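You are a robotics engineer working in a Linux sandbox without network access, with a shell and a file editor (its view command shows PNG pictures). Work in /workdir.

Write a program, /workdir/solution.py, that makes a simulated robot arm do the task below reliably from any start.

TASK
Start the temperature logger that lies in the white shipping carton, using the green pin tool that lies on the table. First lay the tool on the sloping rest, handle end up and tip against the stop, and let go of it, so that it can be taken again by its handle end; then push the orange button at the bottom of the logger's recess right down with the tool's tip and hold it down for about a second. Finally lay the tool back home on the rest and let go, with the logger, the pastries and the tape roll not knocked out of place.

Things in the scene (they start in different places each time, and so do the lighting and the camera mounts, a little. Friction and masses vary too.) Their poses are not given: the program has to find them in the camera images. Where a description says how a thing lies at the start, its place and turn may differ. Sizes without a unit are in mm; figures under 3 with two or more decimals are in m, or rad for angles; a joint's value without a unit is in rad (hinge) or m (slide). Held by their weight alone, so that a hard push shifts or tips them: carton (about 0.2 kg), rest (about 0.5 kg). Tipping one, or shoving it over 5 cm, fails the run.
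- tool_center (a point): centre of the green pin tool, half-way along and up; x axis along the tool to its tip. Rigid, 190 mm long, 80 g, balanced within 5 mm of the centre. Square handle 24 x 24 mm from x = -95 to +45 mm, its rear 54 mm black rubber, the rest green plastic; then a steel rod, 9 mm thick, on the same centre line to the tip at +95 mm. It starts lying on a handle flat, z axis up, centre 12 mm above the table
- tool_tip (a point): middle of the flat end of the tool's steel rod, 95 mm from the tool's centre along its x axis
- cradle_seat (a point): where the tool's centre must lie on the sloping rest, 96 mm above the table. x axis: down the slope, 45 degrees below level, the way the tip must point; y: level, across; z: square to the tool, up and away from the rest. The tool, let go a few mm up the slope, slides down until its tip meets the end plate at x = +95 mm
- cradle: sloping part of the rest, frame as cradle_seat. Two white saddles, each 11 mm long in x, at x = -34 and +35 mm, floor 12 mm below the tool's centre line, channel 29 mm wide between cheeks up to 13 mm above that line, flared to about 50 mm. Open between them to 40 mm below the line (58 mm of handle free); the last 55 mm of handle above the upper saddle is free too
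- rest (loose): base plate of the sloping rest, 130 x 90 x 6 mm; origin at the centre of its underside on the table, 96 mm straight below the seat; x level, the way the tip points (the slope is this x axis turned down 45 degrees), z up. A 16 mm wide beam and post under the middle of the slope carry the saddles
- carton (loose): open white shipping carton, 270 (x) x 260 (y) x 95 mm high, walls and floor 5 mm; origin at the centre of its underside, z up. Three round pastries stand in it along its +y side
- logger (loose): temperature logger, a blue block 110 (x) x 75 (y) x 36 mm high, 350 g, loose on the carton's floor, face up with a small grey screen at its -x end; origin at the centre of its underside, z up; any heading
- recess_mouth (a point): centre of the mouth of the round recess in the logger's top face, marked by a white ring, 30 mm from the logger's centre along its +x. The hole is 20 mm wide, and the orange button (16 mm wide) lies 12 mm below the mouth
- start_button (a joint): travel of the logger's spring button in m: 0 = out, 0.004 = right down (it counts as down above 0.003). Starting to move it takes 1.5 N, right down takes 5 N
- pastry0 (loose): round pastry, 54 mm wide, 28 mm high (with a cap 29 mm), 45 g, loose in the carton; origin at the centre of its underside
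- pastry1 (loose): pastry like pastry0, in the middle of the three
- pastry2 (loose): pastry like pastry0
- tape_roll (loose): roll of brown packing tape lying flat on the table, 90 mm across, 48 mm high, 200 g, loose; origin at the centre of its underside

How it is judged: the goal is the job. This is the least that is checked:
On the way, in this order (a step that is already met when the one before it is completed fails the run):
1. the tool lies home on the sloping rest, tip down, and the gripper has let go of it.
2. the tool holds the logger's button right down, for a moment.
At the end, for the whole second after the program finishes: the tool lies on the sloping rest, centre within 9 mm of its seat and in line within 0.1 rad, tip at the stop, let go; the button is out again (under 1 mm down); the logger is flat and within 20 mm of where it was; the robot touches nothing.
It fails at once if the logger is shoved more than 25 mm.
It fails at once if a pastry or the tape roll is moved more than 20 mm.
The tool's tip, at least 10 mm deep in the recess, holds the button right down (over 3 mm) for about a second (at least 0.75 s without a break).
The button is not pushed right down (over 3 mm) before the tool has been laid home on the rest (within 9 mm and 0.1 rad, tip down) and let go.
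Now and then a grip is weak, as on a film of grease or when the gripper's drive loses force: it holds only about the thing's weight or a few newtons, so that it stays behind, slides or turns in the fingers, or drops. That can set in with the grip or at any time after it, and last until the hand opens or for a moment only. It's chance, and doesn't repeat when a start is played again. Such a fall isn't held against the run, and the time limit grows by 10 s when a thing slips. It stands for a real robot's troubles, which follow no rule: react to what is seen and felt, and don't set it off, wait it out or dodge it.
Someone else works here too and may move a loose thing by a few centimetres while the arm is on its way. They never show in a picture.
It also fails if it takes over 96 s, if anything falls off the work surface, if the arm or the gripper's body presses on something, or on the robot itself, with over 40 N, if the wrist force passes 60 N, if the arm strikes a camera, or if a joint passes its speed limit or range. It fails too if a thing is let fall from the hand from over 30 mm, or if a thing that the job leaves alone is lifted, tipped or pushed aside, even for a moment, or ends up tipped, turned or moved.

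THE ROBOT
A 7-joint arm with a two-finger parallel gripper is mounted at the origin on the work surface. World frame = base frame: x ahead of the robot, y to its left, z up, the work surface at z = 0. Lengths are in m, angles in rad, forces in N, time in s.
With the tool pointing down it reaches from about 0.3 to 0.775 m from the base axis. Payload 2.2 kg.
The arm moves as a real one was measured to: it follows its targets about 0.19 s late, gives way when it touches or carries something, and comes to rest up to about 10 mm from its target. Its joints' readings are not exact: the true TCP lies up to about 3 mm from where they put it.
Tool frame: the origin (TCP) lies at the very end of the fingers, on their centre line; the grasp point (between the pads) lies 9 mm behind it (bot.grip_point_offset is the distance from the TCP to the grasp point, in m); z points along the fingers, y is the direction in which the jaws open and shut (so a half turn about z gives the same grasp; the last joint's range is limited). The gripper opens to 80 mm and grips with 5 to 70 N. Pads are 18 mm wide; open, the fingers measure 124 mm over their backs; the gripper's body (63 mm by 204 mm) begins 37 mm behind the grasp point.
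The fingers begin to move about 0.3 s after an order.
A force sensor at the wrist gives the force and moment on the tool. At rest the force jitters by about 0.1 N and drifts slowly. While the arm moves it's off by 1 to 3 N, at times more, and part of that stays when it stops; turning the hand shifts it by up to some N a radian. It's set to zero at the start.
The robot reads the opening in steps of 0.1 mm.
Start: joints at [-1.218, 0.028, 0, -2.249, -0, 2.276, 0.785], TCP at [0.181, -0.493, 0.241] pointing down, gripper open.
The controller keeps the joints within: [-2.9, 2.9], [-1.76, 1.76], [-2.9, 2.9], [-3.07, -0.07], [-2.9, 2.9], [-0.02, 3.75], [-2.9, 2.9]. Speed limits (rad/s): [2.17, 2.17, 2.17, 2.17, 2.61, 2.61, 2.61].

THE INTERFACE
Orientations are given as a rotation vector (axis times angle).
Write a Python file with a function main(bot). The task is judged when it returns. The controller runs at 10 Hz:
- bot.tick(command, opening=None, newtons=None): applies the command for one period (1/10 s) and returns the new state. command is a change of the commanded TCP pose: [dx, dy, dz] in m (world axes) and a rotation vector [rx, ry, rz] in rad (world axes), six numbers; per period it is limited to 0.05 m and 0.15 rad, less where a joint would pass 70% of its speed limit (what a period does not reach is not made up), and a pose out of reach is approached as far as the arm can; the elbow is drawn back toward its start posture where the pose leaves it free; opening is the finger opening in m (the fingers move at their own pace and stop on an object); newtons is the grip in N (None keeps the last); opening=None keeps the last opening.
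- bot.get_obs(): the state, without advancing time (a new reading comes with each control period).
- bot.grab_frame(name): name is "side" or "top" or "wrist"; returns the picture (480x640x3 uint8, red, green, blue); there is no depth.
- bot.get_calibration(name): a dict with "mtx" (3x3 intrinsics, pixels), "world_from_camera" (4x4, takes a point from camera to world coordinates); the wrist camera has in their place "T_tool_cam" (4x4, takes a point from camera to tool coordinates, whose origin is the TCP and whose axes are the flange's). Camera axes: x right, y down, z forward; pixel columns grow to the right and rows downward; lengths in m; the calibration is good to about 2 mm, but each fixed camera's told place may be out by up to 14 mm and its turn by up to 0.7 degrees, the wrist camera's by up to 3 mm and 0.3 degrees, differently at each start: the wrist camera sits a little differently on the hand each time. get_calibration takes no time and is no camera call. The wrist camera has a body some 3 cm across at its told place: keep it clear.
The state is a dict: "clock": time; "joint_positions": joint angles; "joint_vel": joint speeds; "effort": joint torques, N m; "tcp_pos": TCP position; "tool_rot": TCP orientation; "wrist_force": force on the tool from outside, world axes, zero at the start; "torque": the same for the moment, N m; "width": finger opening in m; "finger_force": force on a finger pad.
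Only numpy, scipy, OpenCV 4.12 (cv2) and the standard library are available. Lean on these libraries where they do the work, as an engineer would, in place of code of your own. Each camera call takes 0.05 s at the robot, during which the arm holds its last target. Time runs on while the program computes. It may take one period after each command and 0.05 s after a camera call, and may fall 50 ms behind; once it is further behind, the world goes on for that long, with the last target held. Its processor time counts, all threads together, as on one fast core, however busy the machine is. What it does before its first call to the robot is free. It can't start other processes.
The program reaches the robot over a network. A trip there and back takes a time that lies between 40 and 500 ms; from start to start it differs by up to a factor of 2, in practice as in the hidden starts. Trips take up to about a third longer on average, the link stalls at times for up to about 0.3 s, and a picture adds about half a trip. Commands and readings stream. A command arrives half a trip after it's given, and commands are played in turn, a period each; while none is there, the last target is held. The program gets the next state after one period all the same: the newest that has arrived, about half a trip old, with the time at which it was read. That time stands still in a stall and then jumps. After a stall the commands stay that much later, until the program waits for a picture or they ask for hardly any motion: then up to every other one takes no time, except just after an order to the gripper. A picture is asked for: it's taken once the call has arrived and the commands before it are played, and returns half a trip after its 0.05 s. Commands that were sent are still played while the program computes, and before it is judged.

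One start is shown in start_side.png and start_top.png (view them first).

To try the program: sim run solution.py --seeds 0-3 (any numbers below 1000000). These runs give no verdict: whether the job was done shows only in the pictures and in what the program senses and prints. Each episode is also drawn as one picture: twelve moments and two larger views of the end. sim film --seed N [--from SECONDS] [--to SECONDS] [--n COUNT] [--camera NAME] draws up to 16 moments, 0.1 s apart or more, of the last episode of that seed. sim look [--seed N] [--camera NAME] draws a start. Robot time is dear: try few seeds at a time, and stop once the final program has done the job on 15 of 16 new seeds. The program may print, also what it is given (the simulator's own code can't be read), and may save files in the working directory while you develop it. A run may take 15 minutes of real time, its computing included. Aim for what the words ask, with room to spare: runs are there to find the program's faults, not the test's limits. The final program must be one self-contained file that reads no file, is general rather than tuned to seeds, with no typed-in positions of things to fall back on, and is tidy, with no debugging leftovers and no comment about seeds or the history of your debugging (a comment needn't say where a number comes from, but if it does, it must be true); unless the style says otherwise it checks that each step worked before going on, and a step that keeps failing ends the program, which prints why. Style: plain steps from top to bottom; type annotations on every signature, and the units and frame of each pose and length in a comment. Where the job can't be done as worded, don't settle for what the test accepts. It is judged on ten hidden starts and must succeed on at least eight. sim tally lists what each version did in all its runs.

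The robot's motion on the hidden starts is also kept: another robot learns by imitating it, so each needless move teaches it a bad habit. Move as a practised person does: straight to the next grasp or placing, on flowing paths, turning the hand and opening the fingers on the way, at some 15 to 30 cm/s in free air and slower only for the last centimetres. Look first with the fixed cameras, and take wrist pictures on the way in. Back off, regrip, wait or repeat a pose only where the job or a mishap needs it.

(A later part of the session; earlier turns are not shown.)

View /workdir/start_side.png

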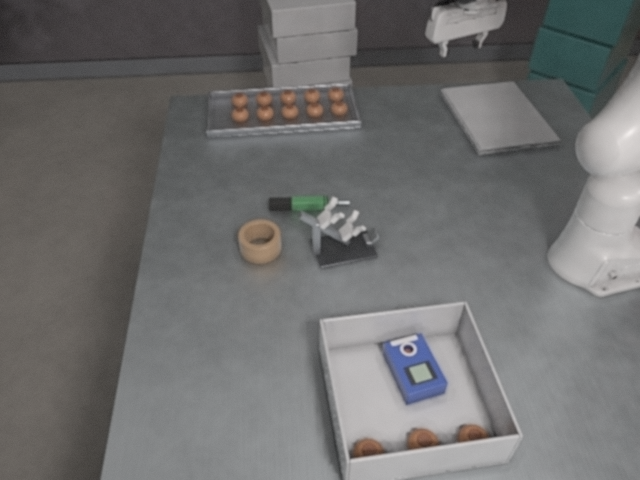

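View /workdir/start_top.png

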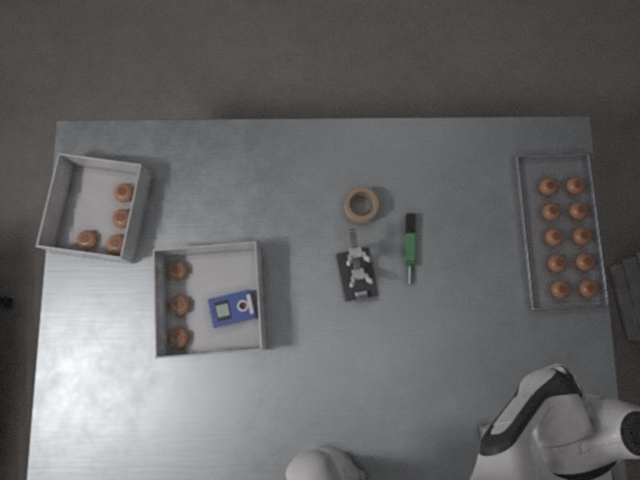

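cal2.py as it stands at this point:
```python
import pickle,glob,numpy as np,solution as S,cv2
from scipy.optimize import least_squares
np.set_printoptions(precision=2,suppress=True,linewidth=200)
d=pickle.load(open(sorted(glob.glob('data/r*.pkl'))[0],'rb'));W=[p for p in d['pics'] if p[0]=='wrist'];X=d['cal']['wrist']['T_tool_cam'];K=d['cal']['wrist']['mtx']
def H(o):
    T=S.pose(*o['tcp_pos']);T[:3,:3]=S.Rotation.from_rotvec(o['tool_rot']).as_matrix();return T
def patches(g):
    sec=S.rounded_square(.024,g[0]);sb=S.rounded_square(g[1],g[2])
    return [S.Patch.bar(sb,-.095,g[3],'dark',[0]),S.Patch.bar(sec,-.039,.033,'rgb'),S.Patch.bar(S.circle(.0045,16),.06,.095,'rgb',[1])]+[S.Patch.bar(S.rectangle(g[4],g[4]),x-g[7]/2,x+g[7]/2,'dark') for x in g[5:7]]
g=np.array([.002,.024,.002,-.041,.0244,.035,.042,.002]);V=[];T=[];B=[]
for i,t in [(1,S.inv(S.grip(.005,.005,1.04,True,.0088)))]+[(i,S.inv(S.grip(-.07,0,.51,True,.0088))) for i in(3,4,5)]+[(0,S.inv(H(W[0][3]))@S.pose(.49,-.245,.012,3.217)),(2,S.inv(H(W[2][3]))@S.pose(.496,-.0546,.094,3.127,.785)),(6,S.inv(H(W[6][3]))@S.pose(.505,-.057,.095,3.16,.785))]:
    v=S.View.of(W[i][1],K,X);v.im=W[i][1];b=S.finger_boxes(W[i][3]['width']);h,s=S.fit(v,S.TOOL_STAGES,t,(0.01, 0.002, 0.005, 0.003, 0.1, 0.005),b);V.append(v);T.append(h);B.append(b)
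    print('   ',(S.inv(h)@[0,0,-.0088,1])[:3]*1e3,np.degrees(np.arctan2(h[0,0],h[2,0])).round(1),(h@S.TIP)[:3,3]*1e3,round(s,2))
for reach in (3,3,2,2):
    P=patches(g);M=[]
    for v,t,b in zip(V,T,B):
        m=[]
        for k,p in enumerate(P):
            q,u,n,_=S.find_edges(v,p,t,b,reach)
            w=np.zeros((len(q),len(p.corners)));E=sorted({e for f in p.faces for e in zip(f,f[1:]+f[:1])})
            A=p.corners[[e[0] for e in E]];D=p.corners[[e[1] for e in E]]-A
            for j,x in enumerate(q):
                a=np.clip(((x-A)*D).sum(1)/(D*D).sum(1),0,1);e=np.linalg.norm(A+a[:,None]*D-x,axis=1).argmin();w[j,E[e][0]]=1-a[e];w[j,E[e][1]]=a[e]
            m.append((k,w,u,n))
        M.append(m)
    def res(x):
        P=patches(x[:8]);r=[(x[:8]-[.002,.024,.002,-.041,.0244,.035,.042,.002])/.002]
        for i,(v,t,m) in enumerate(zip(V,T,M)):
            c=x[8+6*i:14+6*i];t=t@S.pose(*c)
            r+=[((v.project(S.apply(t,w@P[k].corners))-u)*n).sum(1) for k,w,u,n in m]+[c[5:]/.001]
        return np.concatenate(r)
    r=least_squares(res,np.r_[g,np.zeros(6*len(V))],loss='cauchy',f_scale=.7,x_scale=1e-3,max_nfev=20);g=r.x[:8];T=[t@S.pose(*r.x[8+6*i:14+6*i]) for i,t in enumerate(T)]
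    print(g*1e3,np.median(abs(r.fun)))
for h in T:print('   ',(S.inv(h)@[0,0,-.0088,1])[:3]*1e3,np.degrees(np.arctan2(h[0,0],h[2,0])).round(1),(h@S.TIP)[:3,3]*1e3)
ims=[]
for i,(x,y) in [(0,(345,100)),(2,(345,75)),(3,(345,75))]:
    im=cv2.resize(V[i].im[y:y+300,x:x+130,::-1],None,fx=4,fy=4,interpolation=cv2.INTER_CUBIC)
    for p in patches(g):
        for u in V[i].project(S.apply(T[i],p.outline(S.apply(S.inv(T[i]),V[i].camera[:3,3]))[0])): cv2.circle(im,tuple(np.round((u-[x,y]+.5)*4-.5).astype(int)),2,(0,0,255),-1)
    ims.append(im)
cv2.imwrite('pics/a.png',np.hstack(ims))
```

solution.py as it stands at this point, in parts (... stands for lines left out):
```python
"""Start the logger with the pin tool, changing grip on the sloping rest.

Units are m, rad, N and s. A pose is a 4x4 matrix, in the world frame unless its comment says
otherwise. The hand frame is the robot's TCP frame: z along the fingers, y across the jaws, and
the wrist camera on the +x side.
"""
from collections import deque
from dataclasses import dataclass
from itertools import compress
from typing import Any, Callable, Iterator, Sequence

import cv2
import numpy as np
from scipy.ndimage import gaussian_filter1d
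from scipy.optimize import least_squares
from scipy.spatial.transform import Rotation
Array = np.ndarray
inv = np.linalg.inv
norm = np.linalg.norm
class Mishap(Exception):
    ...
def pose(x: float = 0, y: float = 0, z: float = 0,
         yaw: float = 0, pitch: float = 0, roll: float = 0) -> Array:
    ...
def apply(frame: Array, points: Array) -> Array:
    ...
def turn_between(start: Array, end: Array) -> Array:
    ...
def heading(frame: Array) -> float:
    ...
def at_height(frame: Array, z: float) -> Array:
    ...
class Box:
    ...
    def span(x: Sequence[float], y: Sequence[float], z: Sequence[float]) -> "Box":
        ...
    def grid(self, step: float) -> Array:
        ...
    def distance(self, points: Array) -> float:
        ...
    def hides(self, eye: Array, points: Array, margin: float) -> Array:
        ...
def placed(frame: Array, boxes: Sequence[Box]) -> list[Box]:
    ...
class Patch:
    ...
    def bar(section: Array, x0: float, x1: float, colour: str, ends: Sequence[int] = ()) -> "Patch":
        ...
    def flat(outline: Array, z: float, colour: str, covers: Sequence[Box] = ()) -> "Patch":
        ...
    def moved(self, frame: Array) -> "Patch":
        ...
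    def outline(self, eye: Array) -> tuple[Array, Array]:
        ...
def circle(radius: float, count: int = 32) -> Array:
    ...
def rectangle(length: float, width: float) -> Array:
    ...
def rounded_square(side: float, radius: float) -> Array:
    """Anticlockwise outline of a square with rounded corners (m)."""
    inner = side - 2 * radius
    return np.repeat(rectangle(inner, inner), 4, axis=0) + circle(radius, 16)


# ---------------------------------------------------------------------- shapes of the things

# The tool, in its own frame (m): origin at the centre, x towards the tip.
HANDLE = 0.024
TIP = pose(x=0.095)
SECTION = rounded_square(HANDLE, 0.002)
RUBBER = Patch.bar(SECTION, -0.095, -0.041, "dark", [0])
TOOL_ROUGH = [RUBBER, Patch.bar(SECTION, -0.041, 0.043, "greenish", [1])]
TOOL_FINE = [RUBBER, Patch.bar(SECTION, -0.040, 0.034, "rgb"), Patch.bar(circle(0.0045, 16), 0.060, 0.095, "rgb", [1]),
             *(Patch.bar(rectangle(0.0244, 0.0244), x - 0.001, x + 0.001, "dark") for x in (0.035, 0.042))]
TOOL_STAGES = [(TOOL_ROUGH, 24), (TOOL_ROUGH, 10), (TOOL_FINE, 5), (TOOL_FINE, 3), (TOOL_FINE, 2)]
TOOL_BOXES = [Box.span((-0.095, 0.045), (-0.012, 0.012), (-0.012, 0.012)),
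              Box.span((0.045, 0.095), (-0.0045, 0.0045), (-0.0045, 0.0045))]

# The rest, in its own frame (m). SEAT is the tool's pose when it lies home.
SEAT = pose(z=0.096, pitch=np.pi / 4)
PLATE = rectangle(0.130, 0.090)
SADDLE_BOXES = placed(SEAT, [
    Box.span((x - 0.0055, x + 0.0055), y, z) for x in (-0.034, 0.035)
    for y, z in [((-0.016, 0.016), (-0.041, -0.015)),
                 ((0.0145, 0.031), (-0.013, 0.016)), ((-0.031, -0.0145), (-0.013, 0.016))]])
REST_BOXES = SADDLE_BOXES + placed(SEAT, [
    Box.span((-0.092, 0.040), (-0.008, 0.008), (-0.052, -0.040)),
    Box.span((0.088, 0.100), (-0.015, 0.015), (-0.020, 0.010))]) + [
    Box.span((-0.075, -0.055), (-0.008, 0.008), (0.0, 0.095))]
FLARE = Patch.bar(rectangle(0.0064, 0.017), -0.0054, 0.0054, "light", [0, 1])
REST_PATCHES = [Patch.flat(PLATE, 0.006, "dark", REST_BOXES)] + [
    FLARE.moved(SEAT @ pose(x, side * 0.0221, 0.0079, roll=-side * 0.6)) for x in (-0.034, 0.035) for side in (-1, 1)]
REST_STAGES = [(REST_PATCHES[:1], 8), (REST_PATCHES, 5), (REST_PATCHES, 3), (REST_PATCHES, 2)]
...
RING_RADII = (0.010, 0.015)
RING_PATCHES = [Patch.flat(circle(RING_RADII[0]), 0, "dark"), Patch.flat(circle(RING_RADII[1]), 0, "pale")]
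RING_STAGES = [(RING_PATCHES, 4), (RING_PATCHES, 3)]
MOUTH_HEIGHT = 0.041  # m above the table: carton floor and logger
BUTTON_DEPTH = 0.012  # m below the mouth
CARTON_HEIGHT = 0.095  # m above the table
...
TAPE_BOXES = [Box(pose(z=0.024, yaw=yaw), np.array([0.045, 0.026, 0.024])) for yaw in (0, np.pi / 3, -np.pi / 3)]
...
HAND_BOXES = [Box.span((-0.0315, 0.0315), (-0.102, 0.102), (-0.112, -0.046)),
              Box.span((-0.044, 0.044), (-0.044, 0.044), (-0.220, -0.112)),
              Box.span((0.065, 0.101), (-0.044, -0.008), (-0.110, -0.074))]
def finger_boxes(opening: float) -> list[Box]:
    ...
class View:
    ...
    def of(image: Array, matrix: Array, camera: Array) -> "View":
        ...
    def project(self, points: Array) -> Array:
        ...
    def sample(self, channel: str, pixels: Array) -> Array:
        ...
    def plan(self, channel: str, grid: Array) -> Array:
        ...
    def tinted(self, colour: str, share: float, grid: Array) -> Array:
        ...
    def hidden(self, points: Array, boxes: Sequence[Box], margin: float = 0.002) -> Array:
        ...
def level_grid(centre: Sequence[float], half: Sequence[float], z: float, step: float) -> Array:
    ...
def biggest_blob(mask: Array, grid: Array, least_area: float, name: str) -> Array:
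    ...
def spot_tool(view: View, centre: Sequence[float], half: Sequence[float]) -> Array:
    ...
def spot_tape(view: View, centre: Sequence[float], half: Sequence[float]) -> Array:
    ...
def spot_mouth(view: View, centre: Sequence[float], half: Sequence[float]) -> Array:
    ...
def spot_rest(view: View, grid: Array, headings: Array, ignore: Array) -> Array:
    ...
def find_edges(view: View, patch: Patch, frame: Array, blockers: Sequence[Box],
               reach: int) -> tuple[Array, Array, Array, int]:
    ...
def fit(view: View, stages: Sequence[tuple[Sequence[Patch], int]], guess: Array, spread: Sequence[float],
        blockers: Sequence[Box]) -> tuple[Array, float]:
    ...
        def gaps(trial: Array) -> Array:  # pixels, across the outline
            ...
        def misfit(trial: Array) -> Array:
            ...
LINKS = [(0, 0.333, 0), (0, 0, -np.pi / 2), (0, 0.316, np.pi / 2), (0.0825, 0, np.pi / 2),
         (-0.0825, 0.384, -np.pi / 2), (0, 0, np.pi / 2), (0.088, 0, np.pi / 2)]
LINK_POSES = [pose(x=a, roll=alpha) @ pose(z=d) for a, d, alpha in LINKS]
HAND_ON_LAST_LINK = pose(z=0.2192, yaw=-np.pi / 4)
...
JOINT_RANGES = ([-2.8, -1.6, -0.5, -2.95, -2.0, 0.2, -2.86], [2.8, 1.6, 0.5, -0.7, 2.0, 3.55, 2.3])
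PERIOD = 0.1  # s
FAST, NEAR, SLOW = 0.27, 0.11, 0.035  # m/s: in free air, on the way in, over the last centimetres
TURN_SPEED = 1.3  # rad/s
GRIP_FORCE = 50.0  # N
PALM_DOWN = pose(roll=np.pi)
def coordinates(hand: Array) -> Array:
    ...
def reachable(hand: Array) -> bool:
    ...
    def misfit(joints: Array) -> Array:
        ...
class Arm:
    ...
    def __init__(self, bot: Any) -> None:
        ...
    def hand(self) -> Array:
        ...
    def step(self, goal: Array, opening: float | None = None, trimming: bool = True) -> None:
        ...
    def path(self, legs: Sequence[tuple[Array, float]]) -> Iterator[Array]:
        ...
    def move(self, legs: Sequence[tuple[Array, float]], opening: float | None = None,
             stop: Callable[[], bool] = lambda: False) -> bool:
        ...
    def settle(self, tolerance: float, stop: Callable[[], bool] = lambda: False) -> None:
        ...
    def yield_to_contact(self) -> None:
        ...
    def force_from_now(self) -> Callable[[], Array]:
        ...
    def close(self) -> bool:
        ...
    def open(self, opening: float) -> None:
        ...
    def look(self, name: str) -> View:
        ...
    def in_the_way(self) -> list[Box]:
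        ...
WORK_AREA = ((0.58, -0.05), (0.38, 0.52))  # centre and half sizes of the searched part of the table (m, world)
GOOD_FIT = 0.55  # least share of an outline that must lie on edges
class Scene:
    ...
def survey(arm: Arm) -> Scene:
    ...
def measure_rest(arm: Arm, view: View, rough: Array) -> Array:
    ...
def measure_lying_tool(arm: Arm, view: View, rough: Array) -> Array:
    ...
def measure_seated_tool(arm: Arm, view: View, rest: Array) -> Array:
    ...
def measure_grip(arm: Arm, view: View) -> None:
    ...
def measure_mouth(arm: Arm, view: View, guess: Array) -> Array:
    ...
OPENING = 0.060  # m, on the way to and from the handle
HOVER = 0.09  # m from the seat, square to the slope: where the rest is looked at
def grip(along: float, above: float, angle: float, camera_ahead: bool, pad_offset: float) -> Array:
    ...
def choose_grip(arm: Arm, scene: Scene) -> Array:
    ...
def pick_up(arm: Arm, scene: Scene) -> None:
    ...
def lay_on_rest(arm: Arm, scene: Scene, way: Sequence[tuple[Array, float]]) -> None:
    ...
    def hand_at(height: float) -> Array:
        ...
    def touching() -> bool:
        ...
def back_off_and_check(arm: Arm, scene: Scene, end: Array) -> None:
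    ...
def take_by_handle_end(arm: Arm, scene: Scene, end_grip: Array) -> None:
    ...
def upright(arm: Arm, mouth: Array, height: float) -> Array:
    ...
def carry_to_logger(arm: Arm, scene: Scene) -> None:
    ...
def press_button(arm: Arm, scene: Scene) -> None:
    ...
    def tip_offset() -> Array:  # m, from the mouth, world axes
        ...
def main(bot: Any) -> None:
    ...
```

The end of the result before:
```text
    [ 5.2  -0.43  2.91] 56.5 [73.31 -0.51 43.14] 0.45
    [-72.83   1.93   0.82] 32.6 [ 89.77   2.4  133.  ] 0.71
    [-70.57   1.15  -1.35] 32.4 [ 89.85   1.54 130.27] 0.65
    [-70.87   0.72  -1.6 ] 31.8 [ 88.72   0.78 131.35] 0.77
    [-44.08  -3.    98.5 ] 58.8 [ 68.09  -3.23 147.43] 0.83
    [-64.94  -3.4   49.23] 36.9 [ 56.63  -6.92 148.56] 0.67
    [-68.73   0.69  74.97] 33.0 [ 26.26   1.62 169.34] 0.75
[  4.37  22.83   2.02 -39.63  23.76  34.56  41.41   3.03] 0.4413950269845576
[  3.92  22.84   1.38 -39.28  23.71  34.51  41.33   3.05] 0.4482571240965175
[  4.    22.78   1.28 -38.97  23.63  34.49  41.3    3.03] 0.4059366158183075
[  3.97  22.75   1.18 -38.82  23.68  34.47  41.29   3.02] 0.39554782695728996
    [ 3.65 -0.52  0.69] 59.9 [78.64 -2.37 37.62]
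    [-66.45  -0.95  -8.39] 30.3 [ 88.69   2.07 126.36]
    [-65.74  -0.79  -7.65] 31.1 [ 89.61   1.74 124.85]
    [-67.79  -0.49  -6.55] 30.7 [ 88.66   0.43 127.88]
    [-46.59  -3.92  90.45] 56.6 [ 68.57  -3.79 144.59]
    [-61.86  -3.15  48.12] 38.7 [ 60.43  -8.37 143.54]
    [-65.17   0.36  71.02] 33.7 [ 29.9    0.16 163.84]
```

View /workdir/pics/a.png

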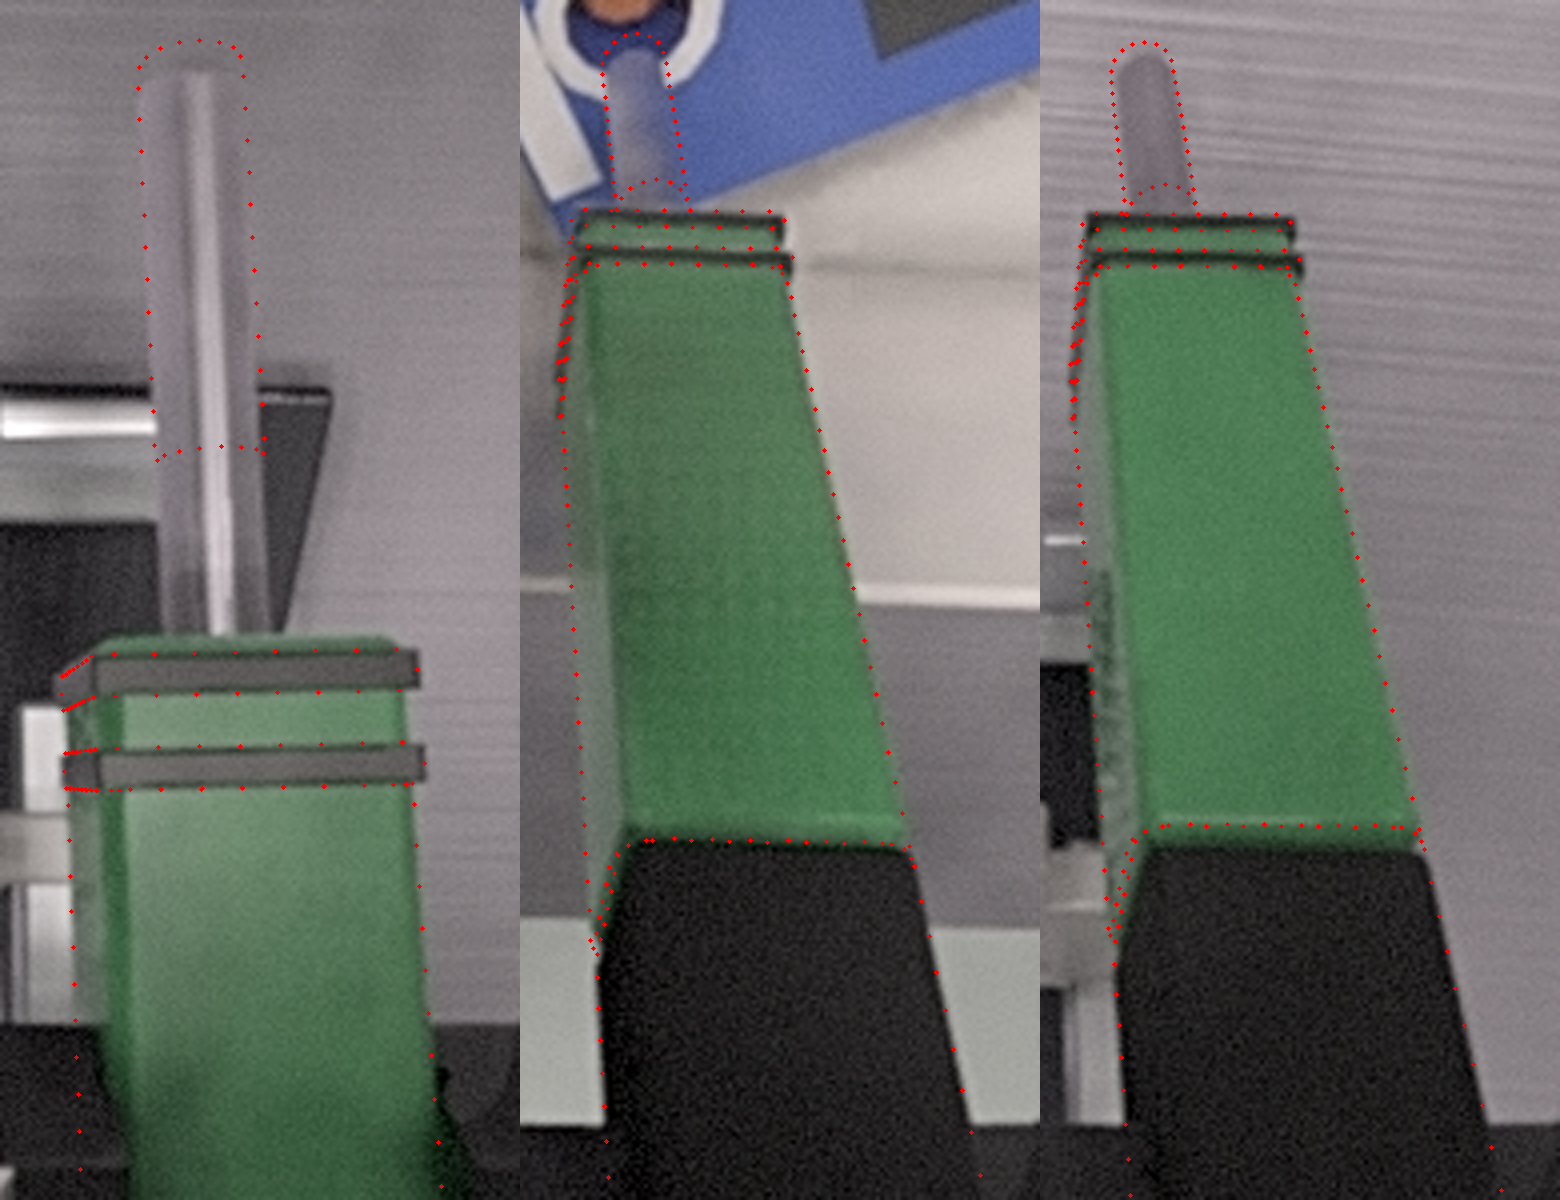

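```bash
cd /workdir; cat > cal3.py <<'E'
import pickle,glob,numpy as np,solution as S,cv2
d=pickle.load(open(sorted(glob.glob('data/r*.pkl'))[0],'rb'));W=[p for p in d['pics'] if p[0]=='wrist'];X=d['cal']['wrist']['T_tool_cam'];K=d['cal']['wrist']['mtx']
def H(o):
    T=S.pose(*o['tcp_pos']);T[:3,:3]=S.Rotation.from_rotvec(o['tool_rot']).as_matrix();return T
out=[]
for i,T in [(0,S.pose(.4901,-.2452,.0111,np.radians(-175.7))),(6,S.pose(.505,-.0572,.0958,np.radians(-179),.785,-.06)),(1,S.pose(.4166,-.0515,.1542,np.pi,np.radians(44.4),-.012))]:
  v=S.View.of(W[i][1],K,H(W[i][3])@X)
  for z in(.012,0):
    g=S.level_grid((0,0),(.105,.018),z,.000125);uv=v.project(S.apply(T,g)).astype(np.float32)
    im=cv2.remap(W[i][1][...,::-1].copy(),uv,None,cv2.INTER_CUBIC);im=(255*(im/255.)**.7).astype(np.uint8)
    for x in(-95,-41,35,42,45,95):cv2.line(im,(int((x+105)*8),0),(int((x+105)*8),70),(0,0,255),1)
    for y in((-12,12) if z else(-4.5,4.5)):
        for x in range(0,1680,40):cv2.line(im,(x,int((y+18)*8)),(x+6,int((y+18)*8)),(0,255,255),1)
    out.append(im)
cv2.imwrite('pics/a.png',np.vstack(out))
E
python3 cal3.py
```

View /workdir/pics/a.png

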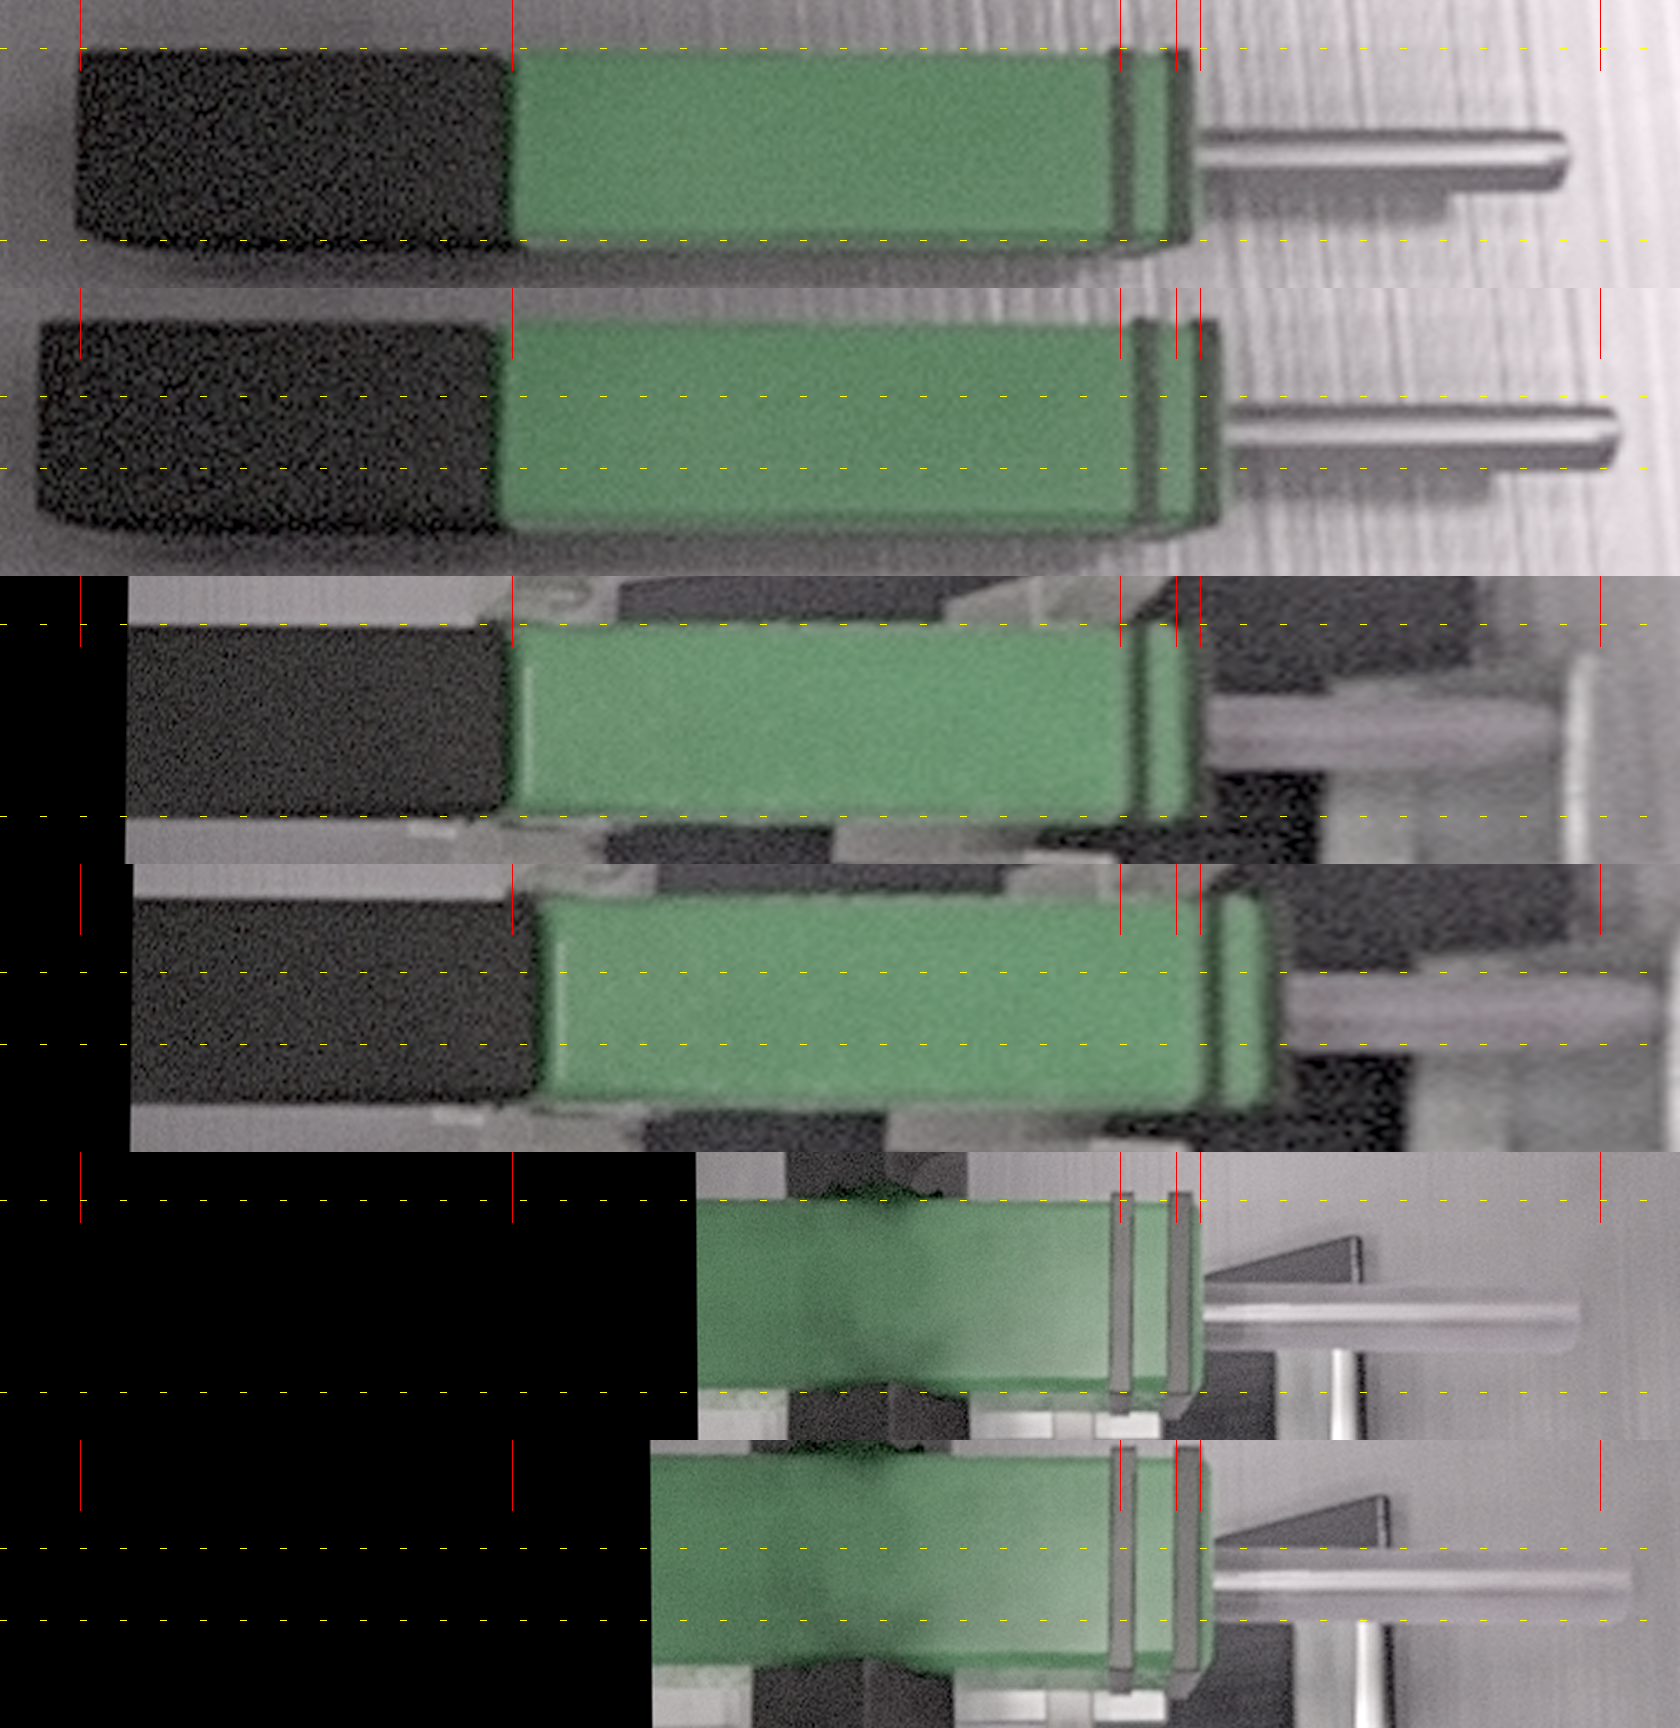

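```bash
cd /workdir; python3 - <<'E'
s=open('solution.py').read()
a=s.index('TOOL_BOXES = ');b=s.index('# The rest, in its own')
tb=s[a:b].rstrip()+'\n';s=s[:a]+'\n'+s[b:]
a=s.index('SECTION = ');b=s.index('TOOL_STAGES = ')
s=s[:a]+tb+'''SECTION = rounded_square(HANDLE, 0.0025)
RUBBER = Patch.bar(SECTION, -0.095, -0.042, "dark", [0])
ROD = replace(Patch.bar(circle(0.0045, 16), 0.044, 0.0945, "rgb", [1]), covers=TOOL_BOXES[:1])
BANDS = [Patch.bar(rectangle(0.0246, 0.0246), x - 0.0015, x + 0.0015, "dark") for x in (0.035, 0.042)]
TOOL_ROUGH = [RUBBER, Patch.bar(SECTION, -0.042, 0.043, "greenish", [1])]
TOOL_FINE = [RUBBER, Patch.bar(SECTION, -0.042, 0.0335, "rgb"), ROD, *BANDS]
'''+s[b:]
s=s.replace("import dataclass","import dataclass, replace")
open('solution.py','w').write(s)
s=open('cal2.py').read()
a=s.index('for reach in (3');b=s.index('ims=[]')
s=s[:a]+s[b:]
s=s.replace("for p in patches(g):","for p in S.TOOL_FINE:")
open('cal2.py','w').write(s)
E
python3 cal2.py
```

View /workdir/pics/a.png

```text
    [ 4.64 -0.63  2.09] 56.9 [74.57 -0.74 42.26] 0.64
    [-74.39   2.25   0.9 ] 32.0 [ 89.05   2.8  135.28] 0.71
    [-72.38   1.45  -1.26] 31.6 [ 88.78   2.14 133.09] 0.69
    [-71.73   0.8   -1.89] 31.2 [ 88.02   1.11 132.81] 0.85
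    [-48.26  -2.81  98.77] 56.8 [ 65.91  -2.84 152.25] 0.83
    [-67.16  -3.15  49.7 ] 36.1 [ 55.45  -6.74 151.37] 0.77
    [-71.5    0.82  74.73] 31.9 [ 24.55   1.8  172.04] 0.77
```

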